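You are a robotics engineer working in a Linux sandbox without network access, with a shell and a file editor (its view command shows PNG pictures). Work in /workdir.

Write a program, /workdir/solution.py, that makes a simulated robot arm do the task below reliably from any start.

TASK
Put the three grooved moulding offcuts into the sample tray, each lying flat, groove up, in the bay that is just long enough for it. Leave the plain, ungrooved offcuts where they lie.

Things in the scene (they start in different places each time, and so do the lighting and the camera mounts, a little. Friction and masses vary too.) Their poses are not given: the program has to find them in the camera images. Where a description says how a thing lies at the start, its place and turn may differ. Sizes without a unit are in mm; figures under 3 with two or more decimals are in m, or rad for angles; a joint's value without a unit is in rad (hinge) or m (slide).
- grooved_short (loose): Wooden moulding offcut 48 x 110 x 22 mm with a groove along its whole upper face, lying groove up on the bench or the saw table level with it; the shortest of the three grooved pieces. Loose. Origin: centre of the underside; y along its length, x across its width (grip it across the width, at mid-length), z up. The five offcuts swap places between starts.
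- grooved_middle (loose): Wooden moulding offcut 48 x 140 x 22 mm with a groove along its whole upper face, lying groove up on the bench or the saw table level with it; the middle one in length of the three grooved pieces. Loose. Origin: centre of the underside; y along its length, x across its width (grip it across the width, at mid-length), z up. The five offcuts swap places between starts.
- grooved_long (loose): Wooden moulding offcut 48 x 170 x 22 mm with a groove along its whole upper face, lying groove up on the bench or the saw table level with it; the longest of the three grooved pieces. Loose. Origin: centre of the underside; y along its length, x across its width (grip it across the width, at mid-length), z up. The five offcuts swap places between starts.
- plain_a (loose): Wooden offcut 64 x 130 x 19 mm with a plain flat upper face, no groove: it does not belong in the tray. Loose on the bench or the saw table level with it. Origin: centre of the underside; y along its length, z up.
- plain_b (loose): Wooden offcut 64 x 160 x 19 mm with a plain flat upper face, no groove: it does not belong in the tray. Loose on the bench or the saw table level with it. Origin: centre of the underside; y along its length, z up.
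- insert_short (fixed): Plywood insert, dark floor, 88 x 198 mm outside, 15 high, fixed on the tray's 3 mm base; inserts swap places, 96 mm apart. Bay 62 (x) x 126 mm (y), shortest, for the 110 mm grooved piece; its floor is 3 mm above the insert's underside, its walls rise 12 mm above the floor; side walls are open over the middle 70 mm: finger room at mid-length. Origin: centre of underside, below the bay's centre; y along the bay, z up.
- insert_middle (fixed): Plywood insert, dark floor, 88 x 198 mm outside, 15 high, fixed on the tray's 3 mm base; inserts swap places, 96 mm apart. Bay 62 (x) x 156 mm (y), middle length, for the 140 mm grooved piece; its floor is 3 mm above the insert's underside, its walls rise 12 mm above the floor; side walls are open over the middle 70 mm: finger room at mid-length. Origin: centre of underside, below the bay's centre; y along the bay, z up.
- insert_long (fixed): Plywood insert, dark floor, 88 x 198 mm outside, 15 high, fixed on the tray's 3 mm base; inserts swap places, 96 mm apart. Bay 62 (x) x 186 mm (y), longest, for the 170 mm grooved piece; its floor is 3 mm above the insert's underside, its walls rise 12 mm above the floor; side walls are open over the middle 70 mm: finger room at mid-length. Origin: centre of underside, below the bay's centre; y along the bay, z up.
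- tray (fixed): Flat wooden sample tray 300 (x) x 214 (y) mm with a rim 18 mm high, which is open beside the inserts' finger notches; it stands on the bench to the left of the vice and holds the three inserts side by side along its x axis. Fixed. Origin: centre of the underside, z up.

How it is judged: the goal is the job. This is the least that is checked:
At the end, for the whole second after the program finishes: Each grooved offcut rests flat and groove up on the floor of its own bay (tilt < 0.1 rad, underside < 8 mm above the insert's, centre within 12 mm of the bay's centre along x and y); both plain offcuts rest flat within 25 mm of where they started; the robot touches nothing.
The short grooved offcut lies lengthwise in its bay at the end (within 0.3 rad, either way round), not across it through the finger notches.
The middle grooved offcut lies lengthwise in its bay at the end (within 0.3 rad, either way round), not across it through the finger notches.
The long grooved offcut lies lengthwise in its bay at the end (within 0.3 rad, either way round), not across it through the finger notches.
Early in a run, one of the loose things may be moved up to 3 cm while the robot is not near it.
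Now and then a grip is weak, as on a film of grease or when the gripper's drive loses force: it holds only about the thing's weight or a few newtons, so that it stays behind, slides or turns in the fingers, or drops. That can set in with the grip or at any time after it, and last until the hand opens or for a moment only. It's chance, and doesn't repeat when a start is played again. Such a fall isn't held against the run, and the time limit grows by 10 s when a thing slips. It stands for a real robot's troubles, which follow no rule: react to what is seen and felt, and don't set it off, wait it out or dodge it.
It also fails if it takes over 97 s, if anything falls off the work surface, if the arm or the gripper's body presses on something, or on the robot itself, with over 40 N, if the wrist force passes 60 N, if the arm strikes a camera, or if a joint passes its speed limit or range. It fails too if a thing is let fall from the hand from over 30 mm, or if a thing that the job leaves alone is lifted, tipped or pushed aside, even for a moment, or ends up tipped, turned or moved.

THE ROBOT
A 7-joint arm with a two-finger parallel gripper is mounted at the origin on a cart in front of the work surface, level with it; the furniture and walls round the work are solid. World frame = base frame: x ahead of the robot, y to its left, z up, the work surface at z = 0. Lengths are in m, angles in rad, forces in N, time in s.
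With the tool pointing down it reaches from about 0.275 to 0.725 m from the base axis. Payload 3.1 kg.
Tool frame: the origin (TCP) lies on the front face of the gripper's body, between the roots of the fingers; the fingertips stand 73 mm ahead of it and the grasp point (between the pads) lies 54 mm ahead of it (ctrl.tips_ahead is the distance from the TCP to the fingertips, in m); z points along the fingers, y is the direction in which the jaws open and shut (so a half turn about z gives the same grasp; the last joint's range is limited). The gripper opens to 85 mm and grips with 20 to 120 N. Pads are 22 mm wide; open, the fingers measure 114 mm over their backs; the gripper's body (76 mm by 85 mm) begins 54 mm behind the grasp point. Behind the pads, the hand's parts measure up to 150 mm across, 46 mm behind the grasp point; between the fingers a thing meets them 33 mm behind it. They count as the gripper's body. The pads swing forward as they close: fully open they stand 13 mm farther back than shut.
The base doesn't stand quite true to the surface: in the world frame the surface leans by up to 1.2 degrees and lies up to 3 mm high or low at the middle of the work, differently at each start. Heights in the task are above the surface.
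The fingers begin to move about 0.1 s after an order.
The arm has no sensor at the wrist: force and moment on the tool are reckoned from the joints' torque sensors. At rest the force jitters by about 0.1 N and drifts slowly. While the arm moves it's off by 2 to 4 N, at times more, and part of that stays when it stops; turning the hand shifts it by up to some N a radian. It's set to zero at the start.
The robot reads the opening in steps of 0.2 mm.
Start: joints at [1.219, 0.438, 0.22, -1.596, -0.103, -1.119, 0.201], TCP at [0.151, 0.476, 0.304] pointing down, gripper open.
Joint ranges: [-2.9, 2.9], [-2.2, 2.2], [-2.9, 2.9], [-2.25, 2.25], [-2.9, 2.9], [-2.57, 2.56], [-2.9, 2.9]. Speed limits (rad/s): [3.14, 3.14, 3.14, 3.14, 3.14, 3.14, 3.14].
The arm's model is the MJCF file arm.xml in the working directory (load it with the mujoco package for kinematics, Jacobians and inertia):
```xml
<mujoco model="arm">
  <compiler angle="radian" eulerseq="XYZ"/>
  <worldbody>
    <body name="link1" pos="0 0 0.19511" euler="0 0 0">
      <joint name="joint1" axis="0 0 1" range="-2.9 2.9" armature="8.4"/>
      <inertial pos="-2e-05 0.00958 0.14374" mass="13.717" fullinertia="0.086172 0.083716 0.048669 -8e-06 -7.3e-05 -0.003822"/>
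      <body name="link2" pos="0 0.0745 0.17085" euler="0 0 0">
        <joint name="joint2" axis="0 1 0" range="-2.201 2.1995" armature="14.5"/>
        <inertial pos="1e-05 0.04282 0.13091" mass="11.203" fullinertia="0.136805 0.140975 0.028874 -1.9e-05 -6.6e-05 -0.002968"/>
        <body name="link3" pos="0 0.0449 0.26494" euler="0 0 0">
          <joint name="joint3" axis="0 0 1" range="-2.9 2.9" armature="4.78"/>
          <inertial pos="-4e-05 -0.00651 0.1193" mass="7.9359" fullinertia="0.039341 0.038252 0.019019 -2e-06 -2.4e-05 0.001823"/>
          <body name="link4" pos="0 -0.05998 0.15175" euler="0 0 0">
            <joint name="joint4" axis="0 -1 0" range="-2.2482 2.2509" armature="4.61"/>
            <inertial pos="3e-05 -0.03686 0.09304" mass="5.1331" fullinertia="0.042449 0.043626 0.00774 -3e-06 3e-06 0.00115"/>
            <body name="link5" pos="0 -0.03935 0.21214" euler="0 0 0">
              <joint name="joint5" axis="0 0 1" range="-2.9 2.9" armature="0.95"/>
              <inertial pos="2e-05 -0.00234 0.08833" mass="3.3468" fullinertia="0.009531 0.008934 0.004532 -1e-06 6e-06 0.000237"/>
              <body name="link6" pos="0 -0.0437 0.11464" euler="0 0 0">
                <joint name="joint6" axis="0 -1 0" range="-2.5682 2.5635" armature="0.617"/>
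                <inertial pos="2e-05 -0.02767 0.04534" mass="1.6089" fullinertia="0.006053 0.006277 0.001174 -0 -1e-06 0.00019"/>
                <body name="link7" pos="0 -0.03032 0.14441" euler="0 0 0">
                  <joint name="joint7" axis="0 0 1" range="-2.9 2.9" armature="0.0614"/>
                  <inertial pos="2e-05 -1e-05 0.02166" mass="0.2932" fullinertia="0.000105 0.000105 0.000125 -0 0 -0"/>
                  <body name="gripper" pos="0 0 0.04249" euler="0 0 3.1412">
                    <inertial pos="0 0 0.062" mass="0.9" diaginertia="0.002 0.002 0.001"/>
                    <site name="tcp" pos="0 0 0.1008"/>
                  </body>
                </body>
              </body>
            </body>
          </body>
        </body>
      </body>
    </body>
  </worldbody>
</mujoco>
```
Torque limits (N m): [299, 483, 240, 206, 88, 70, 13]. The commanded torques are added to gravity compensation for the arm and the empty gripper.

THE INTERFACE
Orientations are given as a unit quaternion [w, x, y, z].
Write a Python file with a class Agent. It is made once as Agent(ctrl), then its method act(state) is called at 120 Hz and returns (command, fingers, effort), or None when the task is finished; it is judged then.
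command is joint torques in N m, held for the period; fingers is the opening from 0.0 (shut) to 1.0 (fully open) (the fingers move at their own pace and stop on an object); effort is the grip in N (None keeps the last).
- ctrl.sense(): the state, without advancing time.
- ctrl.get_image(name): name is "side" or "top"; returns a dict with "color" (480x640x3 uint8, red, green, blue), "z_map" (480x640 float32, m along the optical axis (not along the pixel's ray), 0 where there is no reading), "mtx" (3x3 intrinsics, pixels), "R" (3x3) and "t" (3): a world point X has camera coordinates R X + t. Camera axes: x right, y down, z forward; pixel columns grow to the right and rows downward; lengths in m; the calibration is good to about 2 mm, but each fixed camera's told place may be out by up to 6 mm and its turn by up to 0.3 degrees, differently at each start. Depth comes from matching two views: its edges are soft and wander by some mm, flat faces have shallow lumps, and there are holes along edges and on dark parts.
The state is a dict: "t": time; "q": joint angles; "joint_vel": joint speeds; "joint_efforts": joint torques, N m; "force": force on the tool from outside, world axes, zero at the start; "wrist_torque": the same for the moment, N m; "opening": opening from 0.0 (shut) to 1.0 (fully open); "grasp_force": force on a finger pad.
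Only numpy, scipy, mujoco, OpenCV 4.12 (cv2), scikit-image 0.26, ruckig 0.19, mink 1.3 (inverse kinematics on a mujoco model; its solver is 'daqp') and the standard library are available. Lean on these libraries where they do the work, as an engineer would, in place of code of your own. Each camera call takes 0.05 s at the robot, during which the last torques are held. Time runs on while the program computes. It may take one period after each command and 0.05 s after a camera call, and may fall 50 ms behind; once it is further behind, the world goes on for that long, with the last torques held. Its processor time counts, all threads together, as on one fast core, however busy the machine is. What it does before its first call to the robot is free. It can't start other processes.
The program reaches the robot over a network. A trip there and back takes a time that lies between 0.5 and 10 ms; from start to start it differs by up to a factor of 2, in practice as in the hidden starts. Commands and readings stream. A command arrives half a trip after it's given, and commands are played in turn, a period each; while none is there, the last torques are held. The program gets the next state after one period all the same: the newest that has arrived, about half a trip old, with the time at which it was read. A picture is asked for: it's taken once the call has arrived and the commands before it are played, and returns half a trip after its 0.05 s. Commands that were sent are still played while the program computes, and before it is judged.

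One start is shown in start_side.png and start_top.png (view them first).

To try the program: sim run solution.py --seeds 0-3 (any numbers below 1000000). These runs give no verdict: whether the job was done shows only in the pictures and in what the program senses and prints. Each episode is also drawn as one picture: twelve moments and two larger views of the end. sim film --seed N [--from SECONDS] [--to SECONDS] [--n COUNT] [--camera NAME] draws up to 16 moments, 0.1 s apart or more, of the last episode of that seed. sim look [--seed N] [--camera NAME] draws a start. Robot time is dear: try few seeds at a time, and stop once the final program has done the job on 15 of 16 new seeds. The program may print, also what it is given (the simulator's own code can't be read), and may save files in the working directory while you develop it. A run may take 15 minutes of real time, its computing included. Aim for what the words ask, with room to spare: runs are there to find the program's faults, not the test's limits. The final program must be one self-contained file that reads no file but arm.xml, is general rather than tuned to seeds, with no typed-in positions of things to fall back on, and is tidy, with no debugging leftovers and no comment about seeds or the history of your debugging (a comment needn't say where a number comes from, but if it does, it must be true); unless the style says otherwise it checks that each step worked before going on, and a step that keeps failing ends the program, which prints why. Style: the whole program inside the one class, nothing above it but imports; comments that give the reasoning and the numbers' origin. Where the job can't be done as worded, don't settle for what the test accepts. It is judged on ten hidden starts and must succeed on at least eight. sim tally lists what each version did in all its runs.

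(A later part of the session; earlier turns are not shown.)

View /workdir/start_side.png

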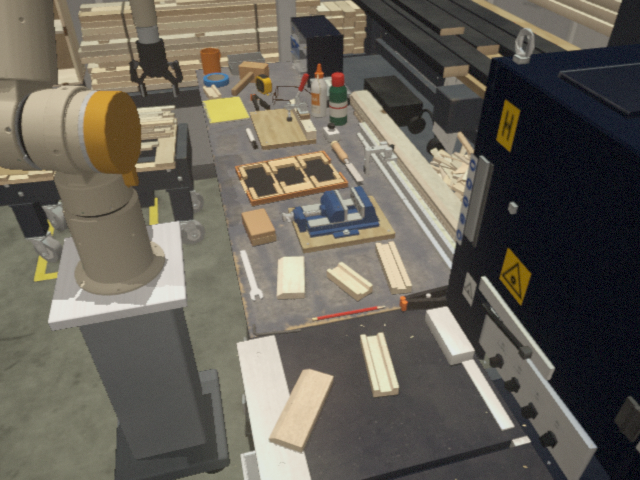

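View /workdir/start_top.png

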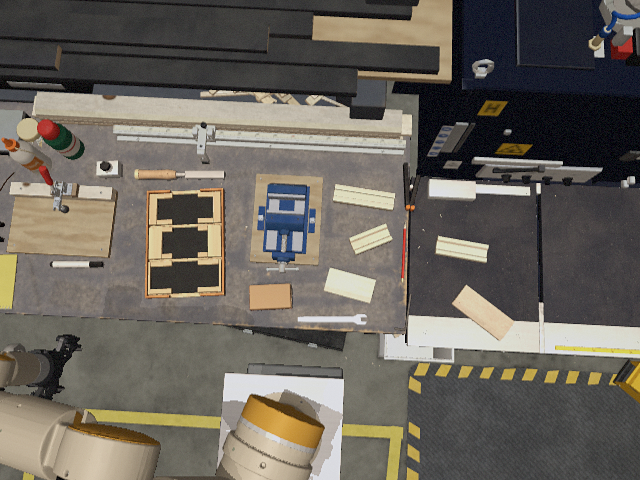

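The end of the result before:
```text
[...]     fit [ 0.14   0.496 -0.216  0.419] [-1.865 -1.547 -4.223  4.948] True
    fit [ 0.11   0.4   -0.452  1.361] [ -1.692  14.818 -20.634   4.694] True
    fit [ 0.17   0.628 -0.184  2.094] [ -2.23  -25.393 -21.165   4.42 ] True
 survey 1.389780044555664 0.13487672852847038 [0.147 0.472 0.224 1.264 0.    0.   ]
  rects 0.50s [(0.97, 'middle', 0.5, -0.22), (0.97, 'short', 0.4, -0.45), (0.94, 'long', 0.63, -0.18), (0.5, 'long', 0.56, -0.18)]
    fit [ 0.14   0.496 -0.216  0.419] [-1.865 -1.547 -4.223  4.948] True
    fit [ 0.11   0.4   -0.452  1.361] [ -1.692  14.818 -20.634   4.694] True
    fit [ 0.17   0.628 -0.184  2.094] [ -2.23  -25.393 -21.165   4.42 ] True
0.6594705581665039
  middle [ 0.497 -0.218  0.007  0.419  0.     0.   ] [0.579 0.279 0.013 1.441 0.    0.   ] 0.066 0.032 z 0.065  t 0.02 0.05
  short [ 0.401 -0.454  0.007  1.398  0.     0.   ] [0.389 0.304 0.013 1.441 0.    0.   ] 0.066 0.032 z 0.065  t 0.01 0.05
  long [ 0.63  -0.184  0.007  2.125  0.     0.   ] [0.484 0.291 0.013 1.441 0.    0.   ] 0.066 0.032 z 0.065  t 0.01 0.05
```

View /workdir/dev/a.png

View /workdir/dev/b.png

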